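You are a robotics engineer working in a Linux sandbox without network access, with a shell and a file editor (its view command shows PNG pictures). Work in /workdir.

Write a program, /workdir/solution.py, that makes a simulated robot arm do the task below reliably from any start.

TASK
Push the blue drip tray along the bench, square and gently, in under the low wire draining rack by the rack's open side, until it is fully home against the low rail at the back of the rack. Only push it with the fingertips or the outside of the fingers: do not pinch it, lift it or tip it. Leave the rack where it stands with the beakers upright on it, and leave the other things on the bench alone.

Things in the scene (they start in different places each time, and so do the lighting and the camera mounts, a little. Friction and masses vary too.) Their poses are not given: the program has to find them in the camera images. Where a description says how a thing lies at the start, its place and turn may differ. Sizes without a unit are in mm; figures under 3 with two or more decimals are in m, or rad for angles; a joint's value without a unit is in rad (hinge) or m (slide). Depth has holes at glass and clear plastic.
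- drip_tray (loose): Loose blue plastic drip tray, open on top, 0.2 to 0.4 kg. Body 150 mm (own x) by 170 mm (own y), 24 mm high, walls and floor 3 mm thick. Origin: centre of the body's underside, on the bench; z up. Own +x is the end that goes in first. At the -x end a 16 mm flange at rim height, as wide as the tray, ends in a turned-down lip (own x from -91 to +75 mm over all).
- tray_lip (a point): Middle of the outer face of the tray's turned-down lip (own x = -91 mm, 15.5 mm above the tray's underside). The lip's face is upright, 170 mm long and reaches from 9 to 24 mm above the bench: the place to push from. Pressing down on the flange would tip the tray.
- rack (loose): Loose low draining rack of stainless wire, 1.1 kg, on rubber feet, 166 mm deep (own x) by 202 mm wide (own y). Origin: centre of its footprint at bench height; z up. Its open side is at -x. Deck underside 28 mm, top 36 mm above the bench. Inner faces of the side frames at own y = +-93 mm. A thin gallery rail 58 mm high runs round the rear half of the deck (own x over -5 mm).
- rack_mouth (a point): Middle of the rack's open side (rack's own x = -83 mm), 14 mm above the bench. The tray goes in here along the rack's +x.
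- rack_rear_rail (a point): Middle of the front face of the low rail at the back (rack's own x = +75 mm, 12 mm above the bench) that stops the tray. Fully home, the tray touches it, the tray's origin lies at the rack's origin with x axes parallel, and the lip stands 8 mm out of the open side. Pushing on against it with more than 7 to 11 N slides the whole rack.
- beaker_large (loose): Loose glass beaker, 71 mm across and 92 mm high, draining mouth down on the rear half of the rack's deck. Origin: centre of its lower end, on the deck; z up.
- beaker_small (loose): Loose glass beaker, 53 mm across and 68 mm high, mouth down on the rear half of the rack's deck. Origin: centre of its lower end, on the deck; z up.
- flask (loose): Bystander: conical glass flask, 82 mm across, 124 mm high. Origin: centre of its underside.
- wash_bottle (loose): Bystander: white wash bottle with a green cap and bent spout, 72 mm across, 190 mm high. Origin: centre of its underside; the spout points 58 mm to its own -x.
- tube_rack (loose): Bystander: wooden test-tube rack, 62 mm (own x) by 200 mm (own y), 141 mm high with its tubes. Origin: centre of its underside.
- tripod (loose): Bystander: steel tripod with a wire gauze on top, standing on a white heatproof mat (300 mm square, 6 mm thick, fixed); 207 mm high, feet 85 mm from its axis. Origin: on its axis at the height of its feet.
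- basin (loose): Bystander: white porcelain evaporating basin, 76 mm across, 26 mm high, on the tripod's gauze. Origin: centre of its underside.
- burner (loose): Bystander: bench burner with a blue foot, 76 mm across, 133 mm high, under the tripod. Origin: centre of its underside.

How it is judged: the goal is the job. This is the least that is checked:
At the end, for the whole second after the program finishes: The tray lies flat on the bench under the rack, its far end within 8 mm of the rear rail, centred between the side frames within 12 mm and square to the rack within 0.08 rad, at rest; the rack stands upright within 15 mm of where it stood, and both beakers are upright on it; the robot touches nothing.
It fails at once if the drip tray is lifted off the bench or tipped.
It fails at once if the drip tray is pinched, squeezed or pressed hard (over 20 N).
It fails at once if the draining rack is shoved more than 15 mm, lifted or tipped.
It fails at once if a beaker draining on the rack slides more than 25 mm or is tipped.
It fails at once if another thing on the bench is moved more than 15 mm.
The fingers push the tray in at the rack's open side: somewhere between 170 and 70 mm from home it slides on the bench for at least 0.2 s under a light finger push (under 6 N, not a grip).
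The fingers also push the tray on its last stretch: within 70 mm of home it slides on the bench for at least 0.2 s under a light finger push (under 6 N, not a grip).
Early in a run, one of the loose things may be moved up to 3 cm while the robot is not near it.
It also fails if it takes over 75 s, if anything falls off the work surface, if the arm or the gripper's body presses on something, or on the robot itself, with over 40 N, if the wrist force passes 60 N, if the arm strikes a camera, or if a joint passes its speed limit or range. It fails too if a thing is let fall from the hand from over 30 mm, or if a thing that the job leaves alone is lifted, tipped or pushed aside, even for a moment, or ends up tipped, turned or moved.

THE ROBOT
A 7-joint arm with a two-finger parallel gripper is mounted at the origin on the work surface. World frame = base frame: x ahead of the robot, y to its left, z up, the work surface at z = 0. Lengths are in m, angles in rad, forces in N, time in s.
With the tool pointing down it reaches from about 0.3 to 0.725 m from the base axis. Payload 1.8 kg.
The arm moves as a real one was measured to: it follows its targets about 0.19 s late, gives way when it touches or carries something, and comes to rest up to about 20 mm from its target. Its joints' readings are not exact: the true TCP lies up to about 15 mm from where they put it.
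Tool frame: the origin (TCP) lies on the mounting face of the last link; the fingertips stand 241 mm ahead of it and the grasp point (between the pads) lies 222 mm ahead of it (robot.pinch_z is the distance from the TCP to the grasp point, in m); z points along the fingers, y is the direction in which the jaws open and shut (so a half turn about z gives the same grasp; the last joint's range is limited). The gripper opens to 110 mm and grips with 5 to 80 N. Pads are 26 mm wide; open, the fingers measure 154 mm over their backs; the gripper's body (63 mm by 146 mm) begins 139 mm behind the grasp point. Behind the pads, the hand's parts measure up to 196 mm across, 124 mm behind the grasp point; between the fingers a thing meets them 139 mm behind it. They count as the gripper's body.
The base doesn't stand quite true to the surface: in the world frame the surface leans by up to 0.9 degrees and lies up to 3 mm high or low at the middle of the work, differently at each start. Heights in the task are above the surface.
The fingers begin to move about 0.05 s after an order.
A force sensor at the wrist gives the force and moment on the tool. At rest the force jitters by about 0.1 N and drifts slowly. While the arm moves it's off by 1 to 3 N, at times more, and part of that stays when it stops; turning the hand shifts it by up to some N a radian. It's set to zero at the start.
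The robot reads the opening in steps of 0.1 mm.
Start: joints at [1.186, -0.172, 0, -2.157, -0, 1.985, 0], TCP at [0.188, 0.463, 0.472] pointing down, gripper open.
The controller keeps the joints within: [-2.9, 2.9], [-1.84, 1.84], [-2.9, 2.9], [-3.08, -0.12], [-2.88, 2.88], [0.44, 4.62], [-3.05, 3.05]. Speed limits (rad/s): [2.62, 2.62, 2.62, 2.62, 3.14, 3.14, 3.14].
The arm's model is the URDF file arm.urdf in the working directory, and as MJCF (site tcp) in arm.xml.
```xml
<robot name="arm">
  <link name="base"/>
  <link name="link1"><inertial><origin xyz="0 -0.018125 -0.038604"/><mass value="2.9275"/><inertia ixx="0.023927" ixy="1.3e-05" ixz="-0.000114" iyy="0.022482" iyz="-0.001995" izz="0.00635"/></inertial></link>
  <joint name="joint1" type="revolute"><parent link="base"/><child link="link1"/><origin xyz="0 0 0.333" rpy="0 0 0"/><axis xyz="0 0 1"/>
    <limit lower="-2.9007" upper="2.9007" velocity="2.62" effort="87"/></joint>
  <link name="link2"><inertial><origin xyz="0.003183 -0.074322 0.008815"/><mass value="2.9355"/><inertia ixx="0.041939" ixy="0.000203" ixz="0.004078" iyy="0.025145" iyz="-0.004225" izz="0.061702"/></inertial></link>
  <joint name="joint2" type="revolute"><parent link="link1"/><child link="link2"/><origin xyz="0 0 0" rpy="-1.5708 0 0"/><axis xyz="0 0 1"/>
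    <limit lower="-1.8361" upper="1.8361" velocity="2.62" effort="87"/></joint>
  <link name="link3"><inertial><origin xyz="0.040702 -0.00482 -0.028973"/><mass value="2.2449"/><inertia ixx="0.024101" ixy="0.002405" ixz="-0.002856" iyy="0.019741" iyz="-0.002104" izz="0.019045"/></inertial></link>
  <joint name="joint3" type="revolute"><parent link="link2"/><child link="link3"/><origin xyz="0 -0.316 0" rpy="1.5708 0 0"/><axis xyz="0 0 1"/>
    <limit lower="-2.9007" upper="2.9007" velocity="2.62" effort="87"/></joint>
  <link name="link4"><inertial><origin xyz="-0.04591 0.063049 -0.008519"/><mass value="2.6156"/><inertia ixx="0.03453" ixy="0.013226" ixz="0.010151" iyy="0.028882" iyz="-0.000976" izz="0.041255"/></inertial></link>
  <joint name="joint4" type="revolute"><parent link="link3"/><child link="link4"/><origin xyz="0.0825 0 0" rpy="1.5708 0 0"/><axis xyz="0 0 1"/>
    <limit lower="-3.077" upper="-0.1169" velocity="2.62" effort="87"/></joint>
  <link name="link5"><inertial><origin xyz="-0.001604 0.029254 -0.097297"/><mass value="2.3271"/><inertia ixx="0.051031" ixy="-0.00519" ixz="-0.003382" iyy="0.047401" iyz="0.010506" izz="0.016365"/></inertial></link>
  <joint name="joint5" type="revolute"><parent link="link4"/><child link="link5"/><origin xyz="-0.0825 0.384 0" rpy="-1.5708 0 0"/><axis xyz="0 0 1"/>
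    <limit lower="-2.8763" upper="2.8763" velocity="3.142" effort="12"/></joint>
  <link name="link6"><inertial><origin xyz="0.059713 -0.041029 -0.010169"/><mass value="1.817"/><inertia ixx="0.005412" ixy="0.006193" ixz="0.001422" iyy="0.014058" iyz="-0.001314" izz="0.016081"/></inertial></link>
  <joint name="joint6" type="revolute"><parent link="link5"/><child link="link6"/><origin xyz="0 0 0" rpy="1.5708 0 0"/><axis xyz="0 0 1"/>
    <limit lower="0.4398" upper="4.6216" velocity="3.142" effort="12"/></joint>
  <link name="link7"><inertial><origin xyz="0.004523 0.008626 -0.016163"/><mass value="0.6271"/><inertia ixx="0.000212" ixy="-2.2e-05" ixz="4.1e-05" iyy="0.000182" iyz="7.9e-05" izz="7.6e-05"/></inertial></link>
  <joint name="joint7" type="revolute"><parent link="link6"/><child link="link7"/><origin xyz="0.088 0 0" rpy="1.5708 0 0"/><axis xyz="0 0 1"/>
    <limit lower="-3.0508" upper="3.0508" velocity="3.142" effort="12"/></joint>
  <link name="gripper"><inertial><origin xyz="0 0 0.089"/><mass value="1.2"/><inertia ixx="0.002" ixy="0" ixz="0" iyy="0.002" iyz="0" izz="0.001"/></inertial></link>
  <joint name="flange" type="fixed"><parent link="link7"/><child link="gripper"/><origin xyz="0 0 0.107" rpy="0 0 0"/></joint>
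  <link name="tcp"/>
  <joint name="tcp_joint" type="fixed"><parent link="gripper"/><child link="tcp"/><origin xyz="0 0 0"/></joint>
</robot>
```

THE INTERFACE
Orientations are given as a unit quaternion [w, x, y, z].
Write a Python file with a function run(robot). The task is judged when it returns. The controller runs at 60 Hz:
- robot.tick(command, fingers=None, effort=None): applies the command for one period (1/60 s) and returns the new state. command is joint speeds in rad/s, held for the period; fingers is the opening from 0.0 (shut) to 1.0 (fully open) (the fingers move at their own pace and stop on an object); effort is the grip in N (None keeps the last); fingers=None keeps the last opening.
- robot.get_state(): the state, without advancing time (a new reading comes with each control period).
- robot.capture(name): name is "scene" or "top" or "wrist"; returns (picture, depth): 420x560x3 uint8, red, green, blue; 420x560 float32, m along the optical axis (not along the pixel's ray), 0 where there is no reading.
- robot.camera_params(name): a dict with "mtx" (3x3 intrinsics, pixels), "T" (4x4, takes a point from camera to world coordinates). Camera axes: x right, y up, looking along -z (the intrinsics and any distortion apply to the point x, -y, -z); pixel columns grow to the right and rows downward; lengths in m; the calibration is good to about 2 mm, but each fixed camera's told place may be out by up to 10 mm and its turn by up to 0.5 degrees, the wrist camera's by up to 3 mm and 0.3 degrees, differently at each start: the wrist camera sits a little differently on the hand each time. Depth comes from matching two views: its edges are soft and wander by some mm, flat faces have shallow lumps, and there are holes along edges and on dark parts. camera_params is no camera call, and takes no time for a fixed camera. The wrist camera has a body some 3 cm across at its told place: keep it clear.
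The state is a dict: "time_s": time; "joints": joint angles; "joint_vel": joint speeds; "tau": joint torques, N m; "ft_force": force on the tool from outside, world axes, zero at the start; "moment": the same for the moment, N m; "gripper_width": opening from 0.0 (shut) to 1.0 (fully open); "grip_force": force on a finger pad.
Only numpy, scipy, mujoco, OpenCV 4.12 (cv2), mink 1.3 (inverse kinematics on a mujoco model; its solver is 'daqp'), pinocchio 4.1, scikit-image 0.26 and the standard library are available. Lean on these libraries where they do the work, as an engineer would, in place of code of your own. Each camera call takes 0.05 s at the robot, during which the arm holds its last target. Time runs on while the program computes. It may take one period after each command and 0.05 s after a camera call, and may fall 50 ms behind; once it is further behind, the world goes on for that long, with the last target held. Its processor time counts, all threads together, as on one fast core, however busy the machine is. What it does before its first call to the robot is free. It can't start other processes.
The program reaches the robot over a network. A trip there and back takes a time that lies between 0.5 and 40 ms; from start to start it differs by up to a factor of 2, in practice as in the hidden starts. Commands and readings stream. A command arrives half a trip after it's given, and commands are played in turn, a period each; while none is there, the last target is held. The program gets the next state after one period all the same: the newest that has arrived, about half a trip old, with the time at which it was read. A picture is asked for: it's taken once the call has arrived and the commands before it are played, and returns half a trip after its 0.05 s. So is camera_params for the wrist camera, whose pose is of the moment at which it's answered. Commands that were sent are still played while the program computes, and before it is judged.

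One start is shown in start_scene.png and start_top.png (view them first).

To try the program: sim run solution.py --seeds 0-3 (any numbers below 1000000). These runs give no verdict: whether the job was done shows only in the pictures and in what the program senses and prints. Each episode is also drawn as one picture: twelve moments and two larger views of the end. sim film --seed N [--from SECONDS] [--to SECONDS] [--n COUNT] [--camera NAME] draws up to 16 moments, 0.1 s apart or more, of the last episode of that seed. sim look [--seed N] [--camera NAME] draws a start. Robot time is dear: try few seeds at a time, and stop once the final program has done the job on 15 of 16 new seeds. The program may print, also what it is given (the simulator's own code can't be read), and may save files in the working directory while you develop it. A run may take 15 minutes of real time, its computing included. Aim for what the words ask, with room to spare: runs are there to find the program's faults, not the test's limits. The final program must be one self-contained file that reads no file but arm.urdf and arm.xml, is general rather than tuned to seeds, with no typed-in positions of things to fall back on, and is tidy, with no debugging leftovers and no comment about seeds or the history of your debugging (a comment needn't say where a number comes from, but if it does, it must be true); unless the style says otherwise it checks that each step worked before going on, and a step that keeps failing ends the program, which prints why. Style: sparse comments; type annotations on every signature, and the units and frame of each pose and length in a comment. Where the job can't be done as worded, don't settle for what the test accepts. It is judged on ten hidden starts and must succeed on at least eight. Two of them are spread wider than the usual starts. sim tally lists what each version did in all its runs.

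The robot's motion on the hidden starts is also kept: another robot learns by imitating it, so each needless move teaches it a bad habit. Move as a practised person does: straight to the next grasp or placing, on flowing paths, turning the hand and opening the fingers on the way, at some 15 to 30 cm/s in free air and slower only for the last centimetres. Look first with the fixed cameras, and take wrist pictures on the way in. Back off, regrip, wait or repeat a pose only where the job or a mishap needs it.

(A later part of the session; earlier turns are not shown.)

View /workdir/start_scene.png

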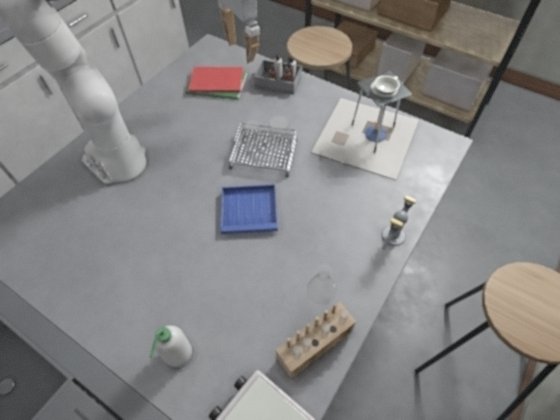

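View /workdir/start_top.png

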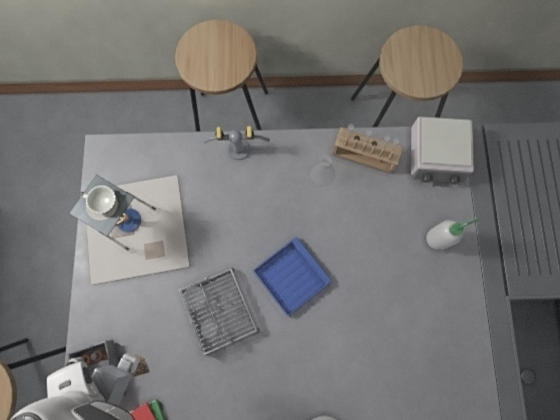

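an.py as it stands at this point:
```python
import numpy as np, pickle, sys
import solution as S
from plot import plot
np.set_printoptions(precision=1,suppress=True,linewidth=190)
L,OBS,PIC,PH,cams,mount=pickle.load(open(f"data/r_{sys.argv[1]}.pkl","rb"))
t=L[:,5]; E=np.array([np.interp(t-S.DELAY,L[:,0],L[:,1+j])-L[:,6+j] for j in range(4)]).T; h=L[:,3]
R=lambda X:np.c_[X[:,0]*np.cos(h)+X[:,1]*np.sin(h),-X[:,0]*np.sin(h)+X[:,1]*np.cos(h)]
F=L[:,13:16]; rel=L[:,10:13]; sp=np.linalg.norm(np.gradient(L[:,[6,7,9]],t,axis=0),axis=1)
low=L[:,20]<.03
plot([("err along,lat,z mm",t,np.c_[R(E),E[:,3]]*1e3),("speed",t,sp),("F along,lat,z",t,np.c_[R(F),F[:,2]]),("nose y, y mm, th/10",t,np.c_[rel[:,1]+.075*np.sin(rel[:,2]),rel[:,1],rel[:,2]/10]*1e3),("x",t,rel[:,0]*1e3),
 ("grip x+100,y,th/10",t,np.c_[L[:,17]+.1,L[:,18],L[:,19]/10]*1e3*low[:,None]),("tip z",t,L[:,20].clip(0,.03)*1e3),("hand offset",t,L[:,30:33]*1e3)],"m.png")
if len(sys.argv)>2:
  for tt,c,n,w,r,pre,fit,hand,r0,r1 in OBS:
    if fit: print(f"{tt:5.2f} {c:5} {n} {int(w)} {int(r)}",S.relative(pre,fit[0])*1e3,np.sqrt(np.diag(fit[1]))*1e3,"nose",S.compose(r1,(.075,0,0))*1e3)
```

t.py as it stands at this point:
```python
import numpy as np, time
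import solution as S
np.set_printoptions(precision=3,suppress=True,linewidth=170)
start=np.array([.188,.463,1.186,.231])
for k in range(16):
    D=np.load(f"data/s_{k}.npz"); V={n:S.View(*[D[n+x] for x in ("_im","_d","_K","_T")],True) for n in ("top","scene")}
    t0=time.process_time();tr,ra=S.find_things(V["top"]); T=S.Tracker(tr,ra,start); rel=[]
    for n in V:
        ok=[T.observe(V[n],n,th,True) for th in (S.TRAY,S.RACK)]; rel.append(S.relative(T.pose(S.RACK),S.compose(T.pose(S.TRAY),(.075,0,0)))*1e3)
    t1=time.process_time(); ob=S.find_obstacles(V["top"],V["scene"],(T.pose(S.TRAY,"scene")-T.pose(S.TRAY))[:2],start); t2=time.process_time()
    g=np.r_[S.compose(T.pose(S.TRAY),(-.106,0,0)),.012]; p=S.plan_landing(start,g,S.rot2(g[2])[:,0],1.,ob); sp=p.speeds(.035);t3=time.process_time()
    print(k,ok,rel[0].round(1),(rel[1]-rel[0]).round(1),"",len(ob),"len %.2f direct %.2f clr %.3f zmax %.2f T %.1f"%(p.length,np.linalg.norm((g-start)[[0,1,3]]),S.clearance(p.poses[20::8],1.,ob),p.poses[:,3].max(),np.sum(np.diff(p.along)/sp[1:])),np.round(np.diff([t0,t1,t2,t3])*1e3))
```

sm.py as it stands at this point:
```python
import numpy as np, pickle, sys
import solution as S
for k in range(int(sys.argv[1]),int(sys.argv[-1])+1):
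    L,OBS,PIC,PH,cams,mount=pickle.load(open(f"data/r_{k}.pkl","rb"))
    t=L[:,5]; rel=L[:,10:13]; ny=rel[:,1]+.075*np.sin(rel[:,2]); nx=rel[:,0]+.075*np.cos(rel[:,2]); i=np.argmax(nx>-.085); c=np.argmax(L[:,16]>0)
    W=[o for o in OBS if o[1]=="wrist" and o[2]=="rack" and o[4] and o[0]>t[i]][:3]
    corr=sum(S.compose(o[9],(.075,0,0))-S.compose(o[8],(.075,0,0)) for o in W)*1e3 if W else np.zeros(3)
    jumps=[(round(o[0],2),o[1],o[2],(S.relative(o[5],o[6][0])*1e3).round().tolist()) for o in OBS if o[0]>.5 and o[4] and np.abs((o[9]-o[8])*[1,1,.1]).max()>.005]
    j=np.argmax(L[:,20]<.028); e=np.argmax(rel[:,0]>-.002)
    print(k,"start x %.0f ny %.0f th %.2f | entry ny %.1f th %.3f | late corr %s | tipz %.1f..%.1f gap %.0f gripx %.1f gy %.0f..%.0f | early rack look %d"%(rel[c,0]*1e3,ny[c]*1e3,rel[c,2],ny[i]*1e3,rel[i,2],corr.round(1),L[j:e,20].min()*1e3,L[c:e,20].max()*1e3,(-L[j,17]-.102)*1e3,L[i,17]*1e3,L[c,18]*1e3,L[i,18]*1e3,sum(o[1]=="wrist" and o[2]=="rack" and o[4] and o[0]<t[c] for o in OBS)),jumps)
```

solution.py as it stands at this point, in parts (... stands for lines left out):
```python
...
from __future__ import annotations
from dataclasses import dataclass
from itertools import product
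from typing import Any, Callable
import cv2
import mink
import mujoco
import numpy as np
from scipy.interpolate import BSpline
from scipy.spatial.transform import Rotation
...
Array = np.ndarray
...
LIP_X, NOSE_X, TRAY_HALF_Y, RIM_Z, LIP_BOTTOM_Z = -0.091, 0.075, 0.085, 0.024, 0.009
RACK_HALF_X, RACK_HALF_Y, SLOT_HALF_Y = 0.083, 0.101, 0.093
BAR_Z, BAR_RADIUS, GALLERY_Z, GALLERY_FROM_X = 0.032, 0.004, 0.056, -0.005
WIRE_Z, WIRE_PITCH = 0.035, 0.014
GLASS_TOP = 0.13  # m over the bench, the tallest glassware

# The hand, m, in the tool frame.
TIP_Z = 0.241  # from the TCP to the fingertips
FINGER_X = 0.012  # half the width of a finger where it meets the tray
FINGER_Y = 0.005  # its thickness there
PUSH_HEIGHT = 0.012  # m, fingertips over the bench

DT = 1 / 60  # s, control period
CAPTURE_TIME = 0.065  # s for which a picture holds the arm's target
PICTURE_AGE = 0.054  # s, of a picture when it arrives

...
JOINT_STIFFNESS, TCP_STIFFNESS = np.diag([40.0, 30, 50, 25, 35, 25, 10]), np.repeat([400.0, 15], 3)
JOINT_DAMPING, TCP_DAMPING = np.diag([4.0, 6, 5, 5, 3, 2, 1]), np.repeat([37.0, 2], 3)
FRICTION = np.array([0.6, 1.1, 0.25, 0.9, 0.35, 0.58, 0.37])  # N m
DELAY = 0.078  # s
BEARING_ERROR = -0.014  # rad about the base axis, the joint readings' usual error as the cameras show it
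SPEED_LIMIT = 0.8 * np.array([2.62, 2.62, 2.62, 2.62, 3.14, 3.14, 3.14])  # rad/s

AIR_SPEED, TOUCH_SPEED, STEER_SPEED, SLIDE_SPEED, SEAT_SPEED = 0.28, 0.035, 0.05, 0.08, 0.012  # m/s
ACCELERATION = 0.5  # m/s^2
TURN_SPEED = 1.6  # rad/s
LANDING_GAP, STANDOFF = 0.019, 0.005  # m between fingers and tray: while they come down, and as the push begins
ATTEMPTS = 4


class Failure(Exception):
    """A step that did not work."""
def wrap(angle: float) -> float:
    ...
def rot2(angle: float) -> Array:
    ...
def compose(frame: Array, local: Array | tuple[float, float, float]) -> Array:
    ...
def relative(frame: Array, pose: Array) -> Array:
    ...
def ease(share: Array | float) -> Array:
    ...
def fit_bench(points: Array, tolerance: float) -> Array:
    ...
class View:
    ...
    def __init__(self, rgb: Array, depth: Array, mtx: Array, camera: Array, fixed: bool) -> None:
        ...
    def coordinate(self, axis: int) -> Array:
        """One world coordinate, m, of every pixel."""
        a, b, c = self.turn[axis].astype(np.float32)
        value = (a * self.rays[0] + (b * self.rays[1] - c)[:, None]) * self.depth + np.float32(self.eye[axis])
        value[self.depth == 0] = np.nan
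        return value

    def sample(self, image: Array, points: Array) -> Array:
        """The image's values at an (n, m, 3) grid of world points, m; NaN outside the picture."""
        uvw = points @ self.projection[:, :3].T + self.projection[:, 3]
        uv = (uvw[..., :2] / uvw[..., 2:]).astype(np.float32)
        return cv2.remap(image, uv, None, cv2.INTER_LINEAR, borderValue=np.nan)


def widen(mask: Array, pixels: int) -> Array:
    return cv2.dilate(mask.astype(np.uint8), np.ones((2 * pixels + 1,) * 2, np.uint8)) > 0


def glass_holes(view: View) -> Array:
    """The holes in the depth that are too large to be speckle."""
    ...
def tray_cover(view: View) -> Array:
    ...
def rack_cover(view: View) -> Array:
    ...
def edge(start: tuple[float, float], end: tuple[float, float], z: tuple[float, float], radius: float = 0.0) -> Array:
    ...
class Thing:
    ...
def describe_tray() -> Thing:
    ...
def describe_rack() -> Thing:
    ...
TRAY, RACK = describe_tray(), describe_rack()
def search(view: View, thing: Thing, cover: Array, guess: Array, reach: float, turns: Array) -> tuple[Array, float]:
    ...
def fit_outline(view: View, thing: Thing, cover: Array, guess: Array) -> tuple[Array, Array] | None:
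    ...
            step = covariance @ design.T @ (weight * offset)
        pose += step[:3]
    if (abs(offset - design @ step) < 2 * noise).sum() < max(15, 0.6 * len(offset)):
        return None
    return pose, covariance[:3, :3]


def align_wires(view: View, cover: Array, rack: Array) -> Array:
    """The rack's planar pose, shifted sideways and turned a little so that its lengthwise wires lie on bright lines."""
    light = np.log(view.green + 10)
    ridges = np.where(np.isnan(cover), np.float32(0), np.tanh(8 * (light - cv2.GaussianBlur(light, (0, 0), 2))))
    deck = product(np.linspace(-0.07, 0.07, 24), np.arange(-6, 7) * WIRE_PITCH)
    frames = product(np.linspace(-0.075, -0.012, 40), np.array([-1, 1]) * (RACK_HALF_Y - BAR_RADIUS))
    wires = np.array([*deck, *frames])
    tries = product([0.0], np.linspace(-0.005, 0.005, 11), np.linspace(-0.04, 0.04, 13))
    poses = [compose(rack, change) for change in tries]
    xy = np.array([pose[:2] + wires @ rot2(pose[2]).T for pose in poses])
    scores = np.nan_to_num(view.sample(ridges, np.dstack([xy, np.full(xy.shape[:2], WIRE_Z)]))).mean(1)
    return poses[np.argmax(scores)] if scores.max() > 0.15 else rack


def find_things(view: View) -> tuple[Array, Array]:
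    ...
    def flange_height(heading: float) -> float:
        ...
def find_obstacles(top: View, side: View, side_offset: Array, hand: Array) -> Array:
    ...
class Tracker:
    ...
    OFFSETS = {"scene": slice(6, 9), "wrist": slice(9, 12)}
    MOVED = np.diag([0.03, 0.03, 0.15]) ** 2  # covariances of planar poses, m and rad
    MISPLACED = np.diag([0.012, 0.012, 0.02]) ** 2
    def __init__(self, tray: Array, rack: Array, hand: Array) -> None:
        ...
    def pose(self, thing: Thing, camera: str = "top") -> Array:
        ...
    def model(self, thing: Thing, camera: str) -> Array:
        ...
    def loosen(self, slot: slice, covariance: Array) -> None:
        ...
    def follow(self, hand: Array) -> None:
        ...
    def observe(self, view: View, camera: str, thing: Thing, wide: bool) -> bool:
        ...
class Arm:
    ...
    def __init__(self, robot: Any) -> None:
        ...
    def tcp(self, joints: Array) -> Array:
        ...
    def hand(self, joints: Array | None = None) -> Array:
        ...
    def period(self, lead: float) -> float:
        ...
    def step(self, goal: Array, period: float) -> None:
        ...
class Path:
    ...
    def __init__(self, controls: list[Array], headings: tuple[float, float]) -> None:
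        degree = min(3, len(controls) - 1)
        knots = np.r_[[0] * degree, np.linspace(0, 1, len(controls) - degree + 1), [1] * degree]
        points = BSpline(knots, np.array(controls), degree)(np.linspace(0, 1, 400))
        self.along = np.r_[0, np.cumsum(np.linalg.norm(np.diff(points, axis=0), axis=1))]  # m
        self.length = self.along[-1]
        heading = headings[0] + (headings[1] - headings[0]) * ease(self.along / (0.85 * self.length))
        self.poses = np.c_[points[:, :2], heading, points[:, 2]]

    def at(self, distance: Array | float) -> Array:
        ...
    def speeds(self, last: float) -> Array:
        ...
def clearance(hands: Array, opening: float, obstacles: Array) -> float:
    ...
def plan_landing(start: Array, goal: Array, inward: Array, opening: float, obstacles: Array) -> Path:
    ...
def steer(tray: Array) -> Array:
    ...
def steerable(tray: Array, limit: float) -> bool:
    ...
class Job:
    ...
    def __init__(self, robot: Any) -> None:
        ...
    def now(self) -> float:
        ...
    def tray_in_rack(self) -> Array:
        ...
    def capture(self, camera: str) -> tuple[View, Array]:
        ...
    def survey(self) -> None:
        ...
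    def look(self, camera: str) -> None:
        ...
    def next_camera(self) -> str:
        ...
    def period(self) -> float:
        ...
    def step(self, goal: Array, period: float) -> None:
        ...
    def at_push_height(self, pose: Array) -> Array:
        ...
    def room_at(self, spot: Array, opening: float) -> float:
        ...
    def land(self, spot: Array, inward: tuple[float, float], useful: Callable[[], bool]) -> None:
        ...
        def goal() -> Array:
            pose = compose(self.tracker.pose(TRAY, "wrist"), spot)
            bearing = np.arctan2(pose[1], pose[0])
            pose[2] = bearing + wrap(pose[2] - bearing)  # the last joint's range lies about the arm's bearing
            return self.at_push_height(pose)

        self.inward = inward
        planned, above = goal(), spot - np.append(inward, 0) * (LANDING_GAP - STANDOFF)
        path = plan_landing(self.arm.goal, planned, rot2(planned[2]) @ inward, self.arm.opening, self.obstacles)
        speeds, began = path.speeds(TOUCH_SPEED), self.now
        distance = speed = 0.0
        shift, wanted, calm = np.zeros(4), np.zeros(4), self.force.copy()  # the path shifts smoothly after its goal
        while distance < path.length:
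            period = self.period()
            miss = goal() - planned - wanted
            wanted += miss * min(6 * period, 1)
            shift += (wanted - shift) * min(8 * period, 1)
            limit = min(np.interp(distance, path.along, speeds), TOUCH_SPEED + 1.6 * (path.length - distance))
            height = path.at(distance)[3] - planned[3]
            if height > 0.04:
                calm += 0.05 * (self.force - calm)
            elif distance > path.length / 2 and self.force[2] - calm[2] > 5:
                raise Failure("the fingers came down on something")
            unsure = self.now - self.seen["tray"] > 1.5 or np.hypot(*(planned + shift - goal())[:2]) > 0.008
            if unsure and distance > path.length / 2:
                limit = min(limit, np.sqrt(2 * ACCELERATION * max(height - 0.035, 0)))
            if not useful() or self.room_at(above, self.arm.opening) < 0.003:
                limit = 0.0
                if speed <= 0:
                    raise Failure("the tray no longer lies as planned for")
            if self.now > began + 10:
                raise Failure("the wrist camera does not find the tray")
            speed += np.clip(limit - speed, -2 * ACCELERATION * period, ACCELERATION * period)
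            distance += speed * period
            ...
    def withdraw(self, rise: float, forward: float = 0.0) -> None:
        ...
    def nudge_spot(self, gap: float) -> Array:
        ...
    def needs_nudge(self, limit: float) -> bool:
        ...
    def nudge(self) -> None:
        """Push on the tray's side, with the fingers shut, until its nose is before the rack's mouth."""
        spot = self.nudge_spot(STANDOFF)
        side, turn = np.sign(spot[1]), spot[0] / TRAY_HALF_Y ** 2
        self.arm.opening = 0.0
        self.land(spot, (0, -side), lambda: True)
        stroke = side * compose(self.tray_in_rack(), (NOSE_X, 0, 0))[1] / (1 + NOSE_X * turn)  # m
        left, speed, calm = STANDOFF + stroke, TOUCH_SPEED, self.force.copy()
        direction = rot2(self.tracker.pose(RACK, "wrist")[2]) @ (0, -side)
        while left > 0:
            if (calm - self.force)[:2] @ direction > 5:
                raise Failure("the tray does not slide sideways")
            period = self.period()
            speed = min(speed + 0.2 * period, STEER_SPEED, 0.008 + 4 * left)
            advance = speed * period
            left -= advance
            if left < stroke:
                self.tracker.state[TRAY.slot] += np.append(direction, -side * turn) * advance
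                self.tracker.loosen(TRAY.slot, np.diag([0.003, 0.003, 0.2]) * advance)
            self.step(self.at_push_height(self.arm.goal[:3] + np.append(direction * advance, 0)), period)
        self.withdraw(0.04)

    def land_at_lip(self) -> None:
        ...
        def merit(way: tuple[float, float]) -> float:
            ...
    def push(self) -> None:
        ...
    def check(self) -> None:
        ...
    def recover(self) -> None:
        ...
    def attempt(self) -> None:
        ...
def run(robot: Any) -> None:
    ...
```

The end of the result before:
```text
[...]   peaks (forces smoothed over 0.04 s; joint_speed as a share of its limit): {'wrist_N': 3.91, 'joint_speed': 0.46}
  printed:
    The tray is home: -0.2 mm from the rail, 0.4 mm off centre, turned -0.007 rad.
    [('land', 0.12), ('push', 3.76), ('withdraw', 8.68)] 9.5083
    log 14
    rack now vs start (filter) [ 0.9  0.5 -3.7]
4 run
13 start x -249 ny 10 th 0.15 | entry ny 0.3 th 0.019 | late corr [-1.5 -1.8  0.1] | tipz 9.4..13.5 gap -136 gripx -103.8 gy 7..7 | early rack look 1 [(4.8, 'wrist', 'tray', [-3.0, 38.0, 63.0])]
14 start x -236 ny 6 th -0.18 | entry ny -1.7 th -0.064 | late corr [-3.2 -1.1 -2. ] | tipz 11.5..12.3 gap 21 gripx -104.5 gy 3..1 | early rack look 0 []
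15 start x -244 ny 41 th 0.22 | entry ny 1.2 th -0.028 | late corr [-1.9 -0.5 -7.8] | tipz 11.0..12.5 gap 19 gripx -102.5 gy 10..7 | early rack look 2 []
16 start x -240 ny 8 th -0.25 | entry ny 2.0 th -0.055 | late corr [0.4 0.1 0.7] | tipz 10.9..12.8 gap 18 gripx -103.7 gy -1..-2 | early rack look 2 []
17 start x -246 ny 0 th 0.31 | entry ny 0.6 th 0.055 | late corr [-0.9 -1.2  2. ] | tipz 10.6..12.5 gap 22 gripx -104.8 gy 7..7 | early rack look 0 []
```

```bash
cd /workdir; python an.py 13 v | awk '$1>2.5 && $1<6.6'; sim film --seed 7 --from 3.4 --to 5.6 --n 12 --camera wrist
```

View /workdir/m.png

```text
 2.73 top   tray 1 1 [ 1.8 -0.1  5.2] [ 1.1  1.2 16.9] nose [-175.4   37.6  202. ]
 2.73 top   rack 1 1 [ 0.4 -1.2  3.5] [0.6 0.6 8.9] nose [-175.5   37.7  201.5]
 3.02 wrist tray 1 1 [ 1.1  0.3 -2. ] [0.3 0.4 5.7] nose [-175.4   37.6  201.2]
 3.32 scene tray 1 1 [ 0.   0.2 -4.3] [ 0.6  0.9 11.2] nose [-175.4   37.6  200.8]
 3.32 scene rack 1 1 [ 0.9 -0.3  8.1] [0.8 0.6 9.3] nose [-175.5   37.7  200.2]
 3.62 wrist tray 1 1 [-1.6 20.3  0.7] [48.6 12.   8.9] nose [-175.5   37.7  200.5]
 3.92 top   tray 1 1 [ -0.7   0.3 -24.9] [ 3.2  1.6 31.5] nose [-175.5   37.8  199.3]
 3.92 top   rack 1 1 [ 0.6 -1.3 -2.7] [ 1.3  2.8 13. ] nose [-175.6   37.8  199.7]
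 4.22 wrist tray 1 1 [-1.8 49.4  4.5] [48.6 11.9 12.3] nose [-175.6   37.8  199.8]
 4.51 scene tray 1 1 [ 0.8  4.7 24.9] [ 1.4  1.1 16.8] nose [-175.4   36.8  196.4]
 4.51 scene rack 1 1 [ 0.3 -0.1 -0.8] [0.8 0.7 9.1] nose [-175.4   36.8  196.5]
 4.80 wrist tray 1 1 [-3.5 37.7 63.1] [48.4 12.7  9.5] nose [-176.3   21.8  184.5]
 5.10 top   tray 1 1 [ -0.3  -5.4 -53.5] [ 4.4  1.8 42.1] nose [-175.5    7.6  124.6]
 5.10 top   rack 1 1 [-0.5 -1.2 -6.5] [ 1.   1.2 12.2] nose [-175.5    7.6  125.2]
 5.40 wrist tray 1 1 [-2.3 33.9 33.5] [47.9 14.3  9.7] nose [-176.7   10.1  148.8]
 5.70 scene tray 1 1 [ 0.9 -1.2 13.1] [ 1.3  1.  15.3] nose [-176.3    9.8  151.8]
 5.70 scene rack 1 1 [ 0.6  0.3 -5. ] [0.7 0.6 8.5] nose [-176.4    9.7  152.1]
 5.99 wrist tray 1 1 [ 1.4 30.1  0.1] [47.9 14.4 10. ] nose [-176.3    9.7  151.9]
 6.28 top   tray 1 1 [ -0.2  -0.7 -15.7] [ 1.3  1.2 14.6] nose [-176.3    9.3  148.9]
 6.28 top   rack 1 1 [-0.2 -1.2 -9.4] [ 1.1  1.5 13.4] nose [-176.3    9.3  149.5]
 6.58 wrist tray 1 1 [ 2.4 -2.8 -3. ] [0.4 0.5 5.8] nose [-176.2    8.9  148.1]
picture: /workdir/pics/part_1_7.png
```

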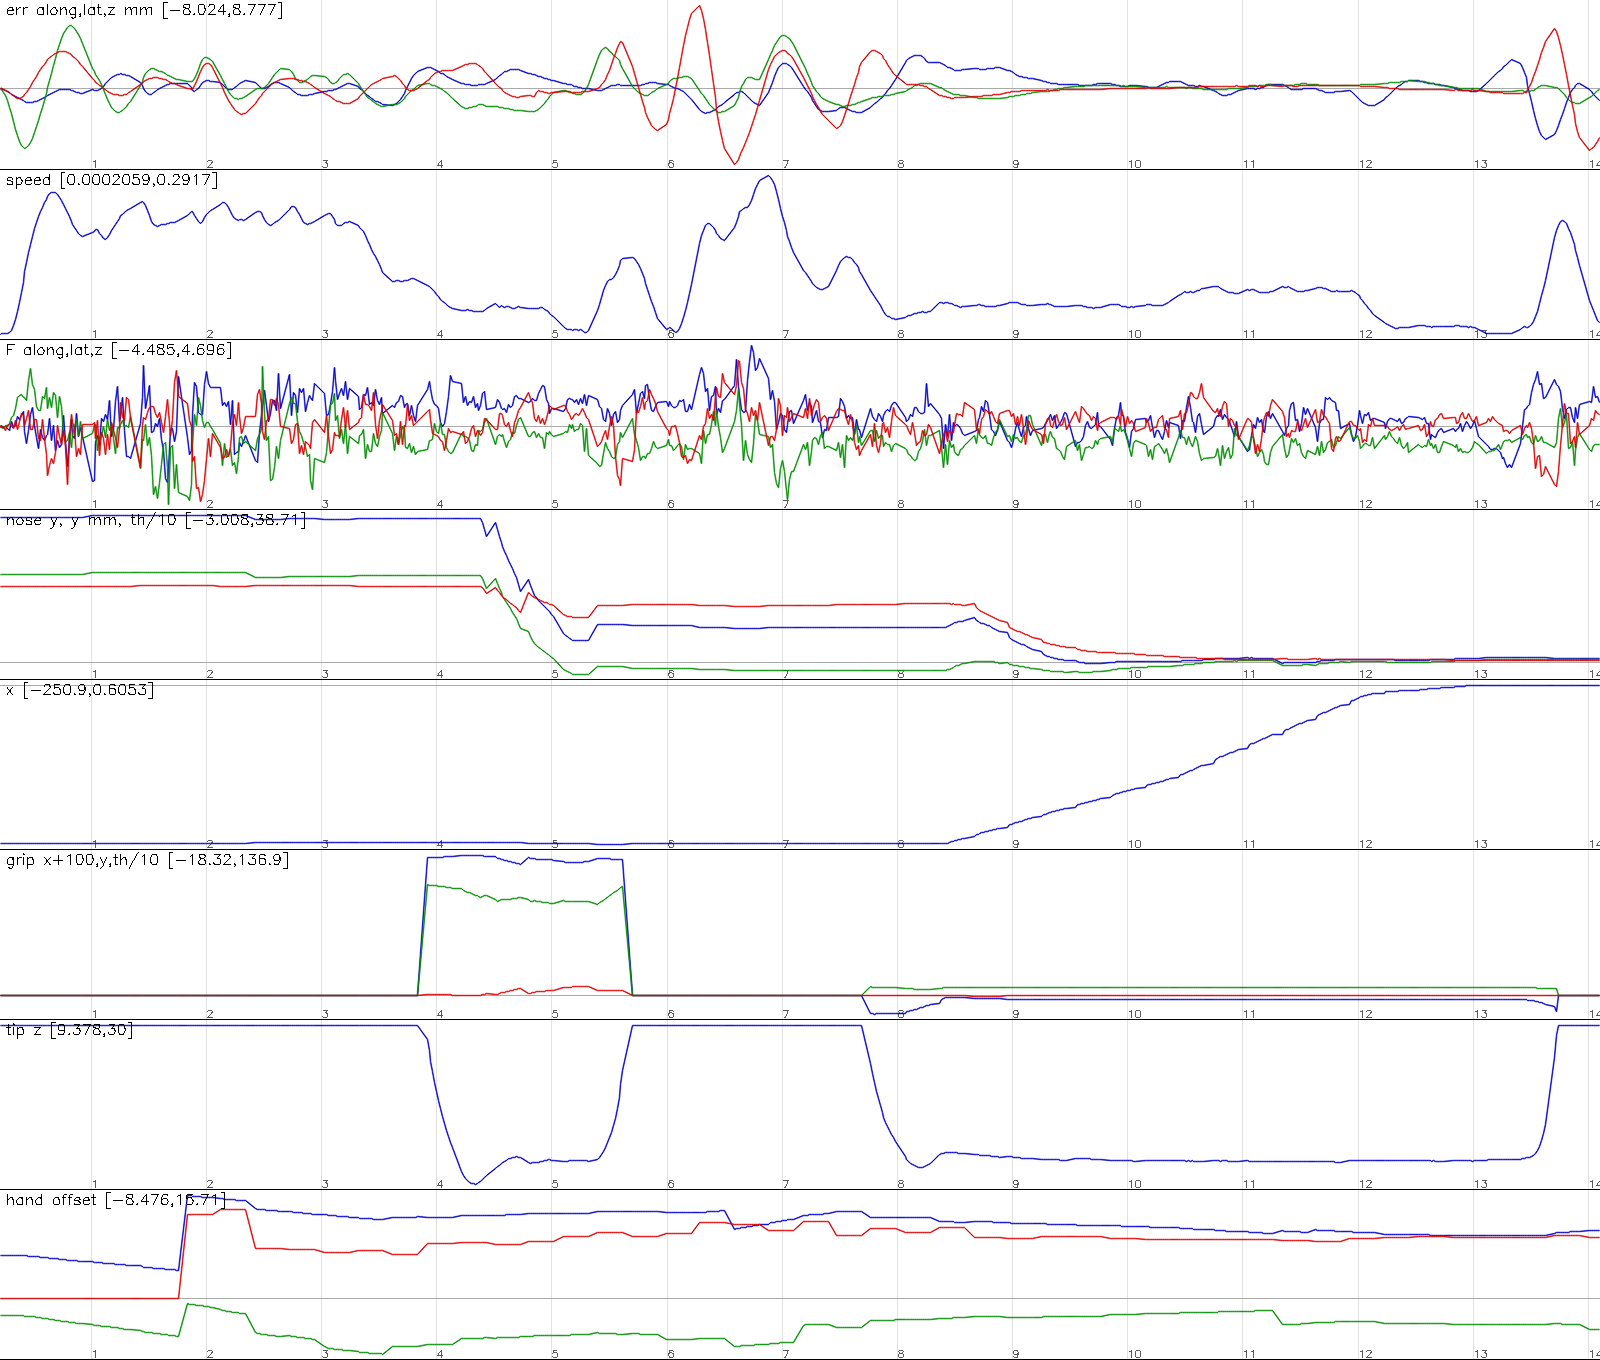

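```bash
cd /workdir; cat > e8.py <<'E'
exec(open("ed.py").read())
between("        stroke = side * compose","            if (calm - self.force)[:2] @ direction",'''
        def stroke_left() -> float:  # m
            return side * compose(self.tray_in_rack(), (NOSE_X, 0, 0))[1] / (1 + NOSE_X * turn)

        longest, gone, speed, calm = STANDOFF + stroke_left() + 0.015, 0.0, TOUCH_SPEED, self.force.copy()
        direction = rot2(self.tracker.pose(RACK, "wrist")[2]) @ (0, -side)
        while stroke_left() > 0 and gone < longest:
''')
rep("0.008 + 4 * left)","0.008 + 3 * stroke_left())")
rep("""            left -= advance
            if left < stroke:""","""            gone += advance
            if gone > STANDOFF:""")
rep("FINGER_Y = 0.005","FINGER_Y = 0.004")
open("solution.py","w").write(s)
E
python e8.py; go(){ echo "$2" > test.json; echo "== $2"; sim run dev.py --seeds $1-$1 | grep -v -e "^1 run"; rm test.json; }
go 8 '{"blind":0.013}'; python an.py 18
```

View /workdir/m.png

```text
== {"blind":0.013}
seed 8: ran (17.71 s, 0.05 s of it while the program computed)
  peaks (forces smoothed over 0.04 s; joint_speed as a share of its limit): {'wrist_N': 5.89, 'joint_speed': 0.52}
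  printed:
    At 5.2 s: the tray is blocked 153 mm from home.
    The tray is home: -0.3 mm from the rail, 0.6 mm off centre, turned -0.001 rad.
    [('land', 0.12), ('push', 3.53), ('withdraw', 5.25), ('nudge', 6.6), ('land', 6.6), ('withdraw', 9.36), ('land', 10.03), ('push', 12.34), ('withdraw', 15.6)] 16.4
    log 18
    rack now vs start (filter) [  0.3   0.2 -10.6]
seed 8 drawn, picture: /workdir/pics/film_38_8.png
```

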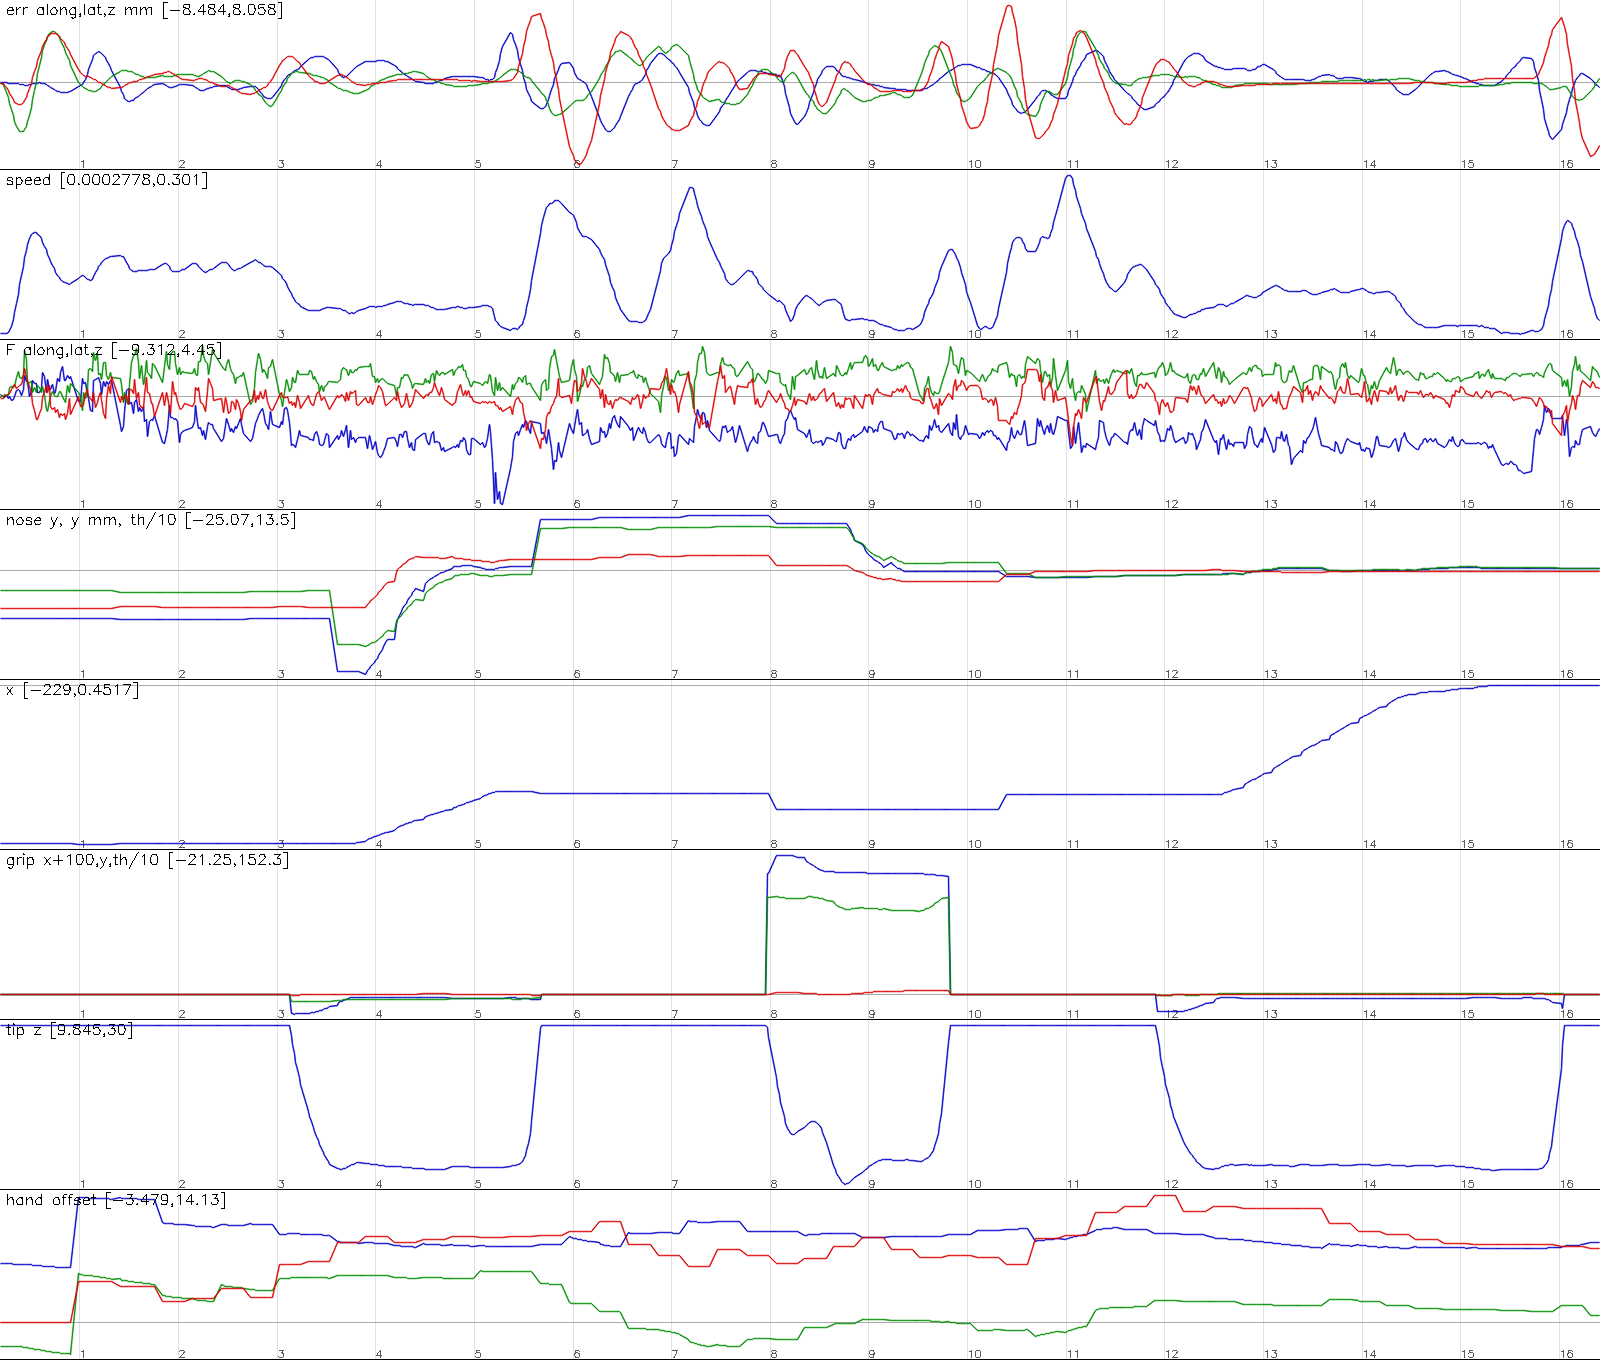

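```bash
cd /workdir; python an.py 18 v | awk '$1>7 && $1<10.8'; cat > t10.py <<'E'
import numpy as np, pickle, glob
import solution as S
np.set_printoptions(precision=1,suppress=True,linewidth=200)
for k in range(19):
    L,OBS,PIC,PH,cams,mount=pickle.load(open(f"data/r_{k}.pkl","rb"))
    for tt,c,n,w,r,pre,fit,hand,r0,r1 in OBS:
        if fit and tt>.5 and c!="wrist":
            d=fit[0]-pre; x=d@np.linalg.solve(fit[1]+np.diag([.002,.002,.012])**2,d)
            if x>12: print(k,round(tt,2),c,n,r,S.relative(pre,fit[0])*1e3,np.sqrt(np.diag(fit[1]))*1e3,round(x))
E
python t10.py
```

```text
 7.17 wrist tray 1 1 [-0.   1.7  1.6] [ 9.7 49.   7.1] nose [-81.2  13.1  34.5]
 7.17 wrist rack 1 1 [ 1.1 -1.  -6.1] [0.5 0.5 6.6] nose [-81.4  13.3  36.8]
 7.47 top   rack 1 1 [  1.3  -2.5 -11.1] [ 1.   0.8 14.6] nose [-81.5  13.4  37.6]
 7.77 wrist rack 1 1 [-1.2 -1.2 -0.5] [ 1.   1.1 10.8] nose [-81.5  13.5  37.5]
 8.06 scene tray 1 1 [-23.1   0.7 -22. ] [ 1.1  2.2 19.8] nose [-104.3   11.6   16.3]
 8.06 scene rack 1 1 [-0.1  0.1  0.4] [0.8 0.6 8.3] nose [-104.3   11.4   12.2]
 8.35 wrist rack 1 1 [-1.3 -0.2  1. ] [ 1.   1.1 12.8] nose [-104.3   11.4   12.2]
 8.64 top   rack 1 1 [  0.8  -0.8 -13.8] [ 1.  1. 14.] nose [-104.4   11.4   13. ]
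 8.93 wrist rack 1 1 [-0.3 -0.1  2.3] [ 1.1  1.  11.6] nose [-104.3    6.4   -3.7]
 9.22 scene tray 1 1 [0.2 1.2 8.4] [ 1.   1.7 20.1] nose [-104.1    2.2  -16.4]
 9.22 scene rack 1 1 [-0.8 -0.6  1.5] [0.9 0.6 9.6] nose [-104.1    2.1  -19.3]
 9.52 wrist rack 1 1 [-0.2 -0.3 -2.8] [ 1.   1.  10.9] nose [-104.1   -0.2  -26.7]
 9.81 top   rack 1 1 [-0.  -1.1  2. ] [ 0.9  0.9 13.6] nose [-104.1   -0.1  -26.7]
10.10 wrist rack 1 1 [ 1.1  0.2 -3.2] [ 1.1  1.1 11. ] nose [-104.1   -0.1  -26.6]
10.39 scene tray 1 1 [21.3 -2.3 20.1] [ 0.6  1.4 12.9] nose [-82.8  -1.3  -6.6]
10.39 scene rack 1 1 [-0.5  0.2  3.2] [0.8 0.6 9.6] nose [-82.8  -1.4  -8.3]
10.69 wrist tray 1 1 [ 1.6 -2.7 11.6] [0.8 1.2 8.7] nose [-82.8  -1.2  -4.7]
10.69 wrist rack 1 1 [ -1.    0.9 -10.7] [1.  1.1 8.2] nose [-82.5  -1.8  -0.9]
9 0.99 top tray True [ 20.8 -21.  -48.8] [ 0.6  0.6 10.3] 208
10 2.73 top rack True [ -9.2 -26.9 -10.9] [ 0.9  0.7 11.4] 172
11 2.11 scene tray True [ -0.  -30.    1.9] [0.6 0.6 9.3] 206
12 5.8 scene rack True [-1.1 12.  15.2] [ 1.7  2.1 18.1] 24
12 9.36 scene tray True [-0.3 12.8 38.8] [ 0.8  0.8 12.5] 38
18 5.67 scene rack True [  1.5 -12.4  -3.6] [0.8 0.6 9.4] 34
18 8.06 scene tray True [-23.1   0.7 -22. ] [ 1.1  2.2 19.8] 66
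18 10.39 scene tray True [21.3 -2.3 20.1] [ 0.6  1.4 12.9] 79
```

```bash
cd /workdir; cat > e9.py <<'E'
exec(open("ed.py").read())
between("    def sample(self","def widen(",'''    def project(self, points: Array) -> Array:
        """Pixel columns and rows of world points, m."""
        uvw = points @ self.projection[:, :3].T + self.projection[:, 3]
        return (uvw[..., :2] / uvw[..., 2:]).astype(np.float32)

    def sample(self, image: Array, points: Array) -> Array:
        """The image's values at an (n, m, 3) grid of world points, m; NaN outside the picture."""
        return cv2.remap(image, self.project(points), None, cv2.INTER_LINEAR, borderValue=np.nan)


''')
rep("def align_wires(",'''def hide_rack(view: View, cover: Array, rack: Array) -> None:
    """Blank out of the cover what lies behind the deck of the rack at this planar pose."""
    corners = np.array([(1, 1), (-1, 1), (-1, -1), (1, -1)]) * (RACK_HALF_X + 0.005, RACK_HALF_Y + 0.005)
    deck = np.c_[rack[:2] + corners @ rot2(rack[2]).T, np.full(4, BAR_Z)]
    cv2.fillConvexPoly(cover, view.project(deck).round().astype(np.int32), np.nan)


def align_wires(''')
rep("""        if wide:
            found""","""        if thing is TRAY and camera != "wrist":  # from afar the wires do not show as being in the way
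            hide_rack(view, cover, self.pose(RACK, camera))
        if wide:
            found""")
rep("TURN_SPEED = 1.6","TURN_SPEED = 2.0")
rep("(0.85 * self.length)","(0.9 * self.length)")
rep("            speed += np.clip(limit - speed, -2 * ACCELERATION * period, ACCELERATION * period)\n",
"""            gain = min(ACCELERATION, 0.15 + 4 * speed, 6 * (limit - speed))  # m/s^2, eased in and out
            speed += gain * period if limit > speed else max(limit - speed, -2 * ACCELERATION * period)
""")
open("solution.py","w").write(s)
E
python e9.py; python t.py | cut -c1-70; python - <<'E'
import numpy as np, cv2
c=np.zeros((5,5),np.float32); cv2.fillConvexPoly(c,np.array([[1,1],[3,1],[3,3]],np.int32),np.nan); print(c)
E
sim run dev.py --seeds 4-4 | grep -v drawn; python sm.py 19; python an.py 19
```

View /workdir/m.png

```text
0 [True, True] [-162.3   33.9  151.9] [-0.3  1.3 -0.5]  536 len 0.77 d
1 [True, True] [-172.4  -11.6  -54.3] [-0.8  0.1 -0.3]  604 len 0.58 d
2 [True, True] [-170.6   -6.2 -279.6] [ 1.6 -0.   2.5]  523 len 0.78 d
3 [True, True] [-183.2  -15.6 -226.2] [ 0.9 -2.7  3. ]  565 len 0.59 d
4 [True, True] [-163.5  -25.3 -187.4] [ -2.3   1.2 -14. ]  574 len 0.3
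5 [True, True] [-184.   -30.7 -281.8] [-0.5 -0.1  0.6]  592 len 0.48 d
6 [True, True] [-154.6   -3.1 -109.5] [0.6 0.8 0.4]  599 len 0.82 dire
7 [True, True] [-175.8   38.7  201.8] [-0.1 -0.4 -4.1]  577 len 0.56 d
8 [True, True] [-154.2  -11.   -85.5] [ 0.2 -1.1 -1.5]  553 len 0.38 d
9 [True, True] [-164.1   44.6  272.5] [-0.8  0.4 -3. ]  530 len 0.77 d
10 [True, True] [-172.4   -3.1  217.5] [ 0.   0.7 -3.1]  592 len 0.78 
11 [True, True] [-179.7    3.7 -232.4] [-0.8 -0.2 -7.1]  572 len 0.40 
12 [True, True] [-174.6  -35.6 -251.1] [-1.  -0.4  6. ]  562 len 0.35 
13 [True, True] [-186.3    0.2 -307.2] [-0.5 -0.3 -2.1]  558 len 0.52 
14 [True, True] [-161.7   11.8  150.2] [-1.4 -0.5 -1.1]  584 len 0.60 
15 [True, True] [-166.7  -24.3 -104. ] [0.2 0.3 1.2]  501 len 0.70 dir
[[ 0.  0.  0.  0.  0.]
 [ 0. nan nan nan  0.]
 [ 0.  0. nan nan  0.]
 [ 0.  0.  0. nan  0.]
 [ 0.  0.  0.  0.  0.]]
seed 4: ran (10.02 s, 0.08 s of it while the program computed)
  peaks (forces smoothed over 0.04 s; joint_speed as a share of its limit): {'wrist_N': 3.77, 'joint_speed': 0.64}
  printed:
    The tray is home: -0.2 mm from the rail, 1.4 mm off centre, turned -0.002 rad.
    [('land', 0.12), ('push', 3.05), ('withdraw', 7.92)] 8.7083
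    log 19
    rack now vs start (filter) [1.4 1.  6.2]
1 run
19 start x -239 ny -24 th -0.20 | entry ny 1.0 th -0.019 | late corr [-1.7 -1.  -4.2] | tipz 11.1..12.3 gap 20 gripx -105.3 gy -10..-8 | early rack look 0 []
```

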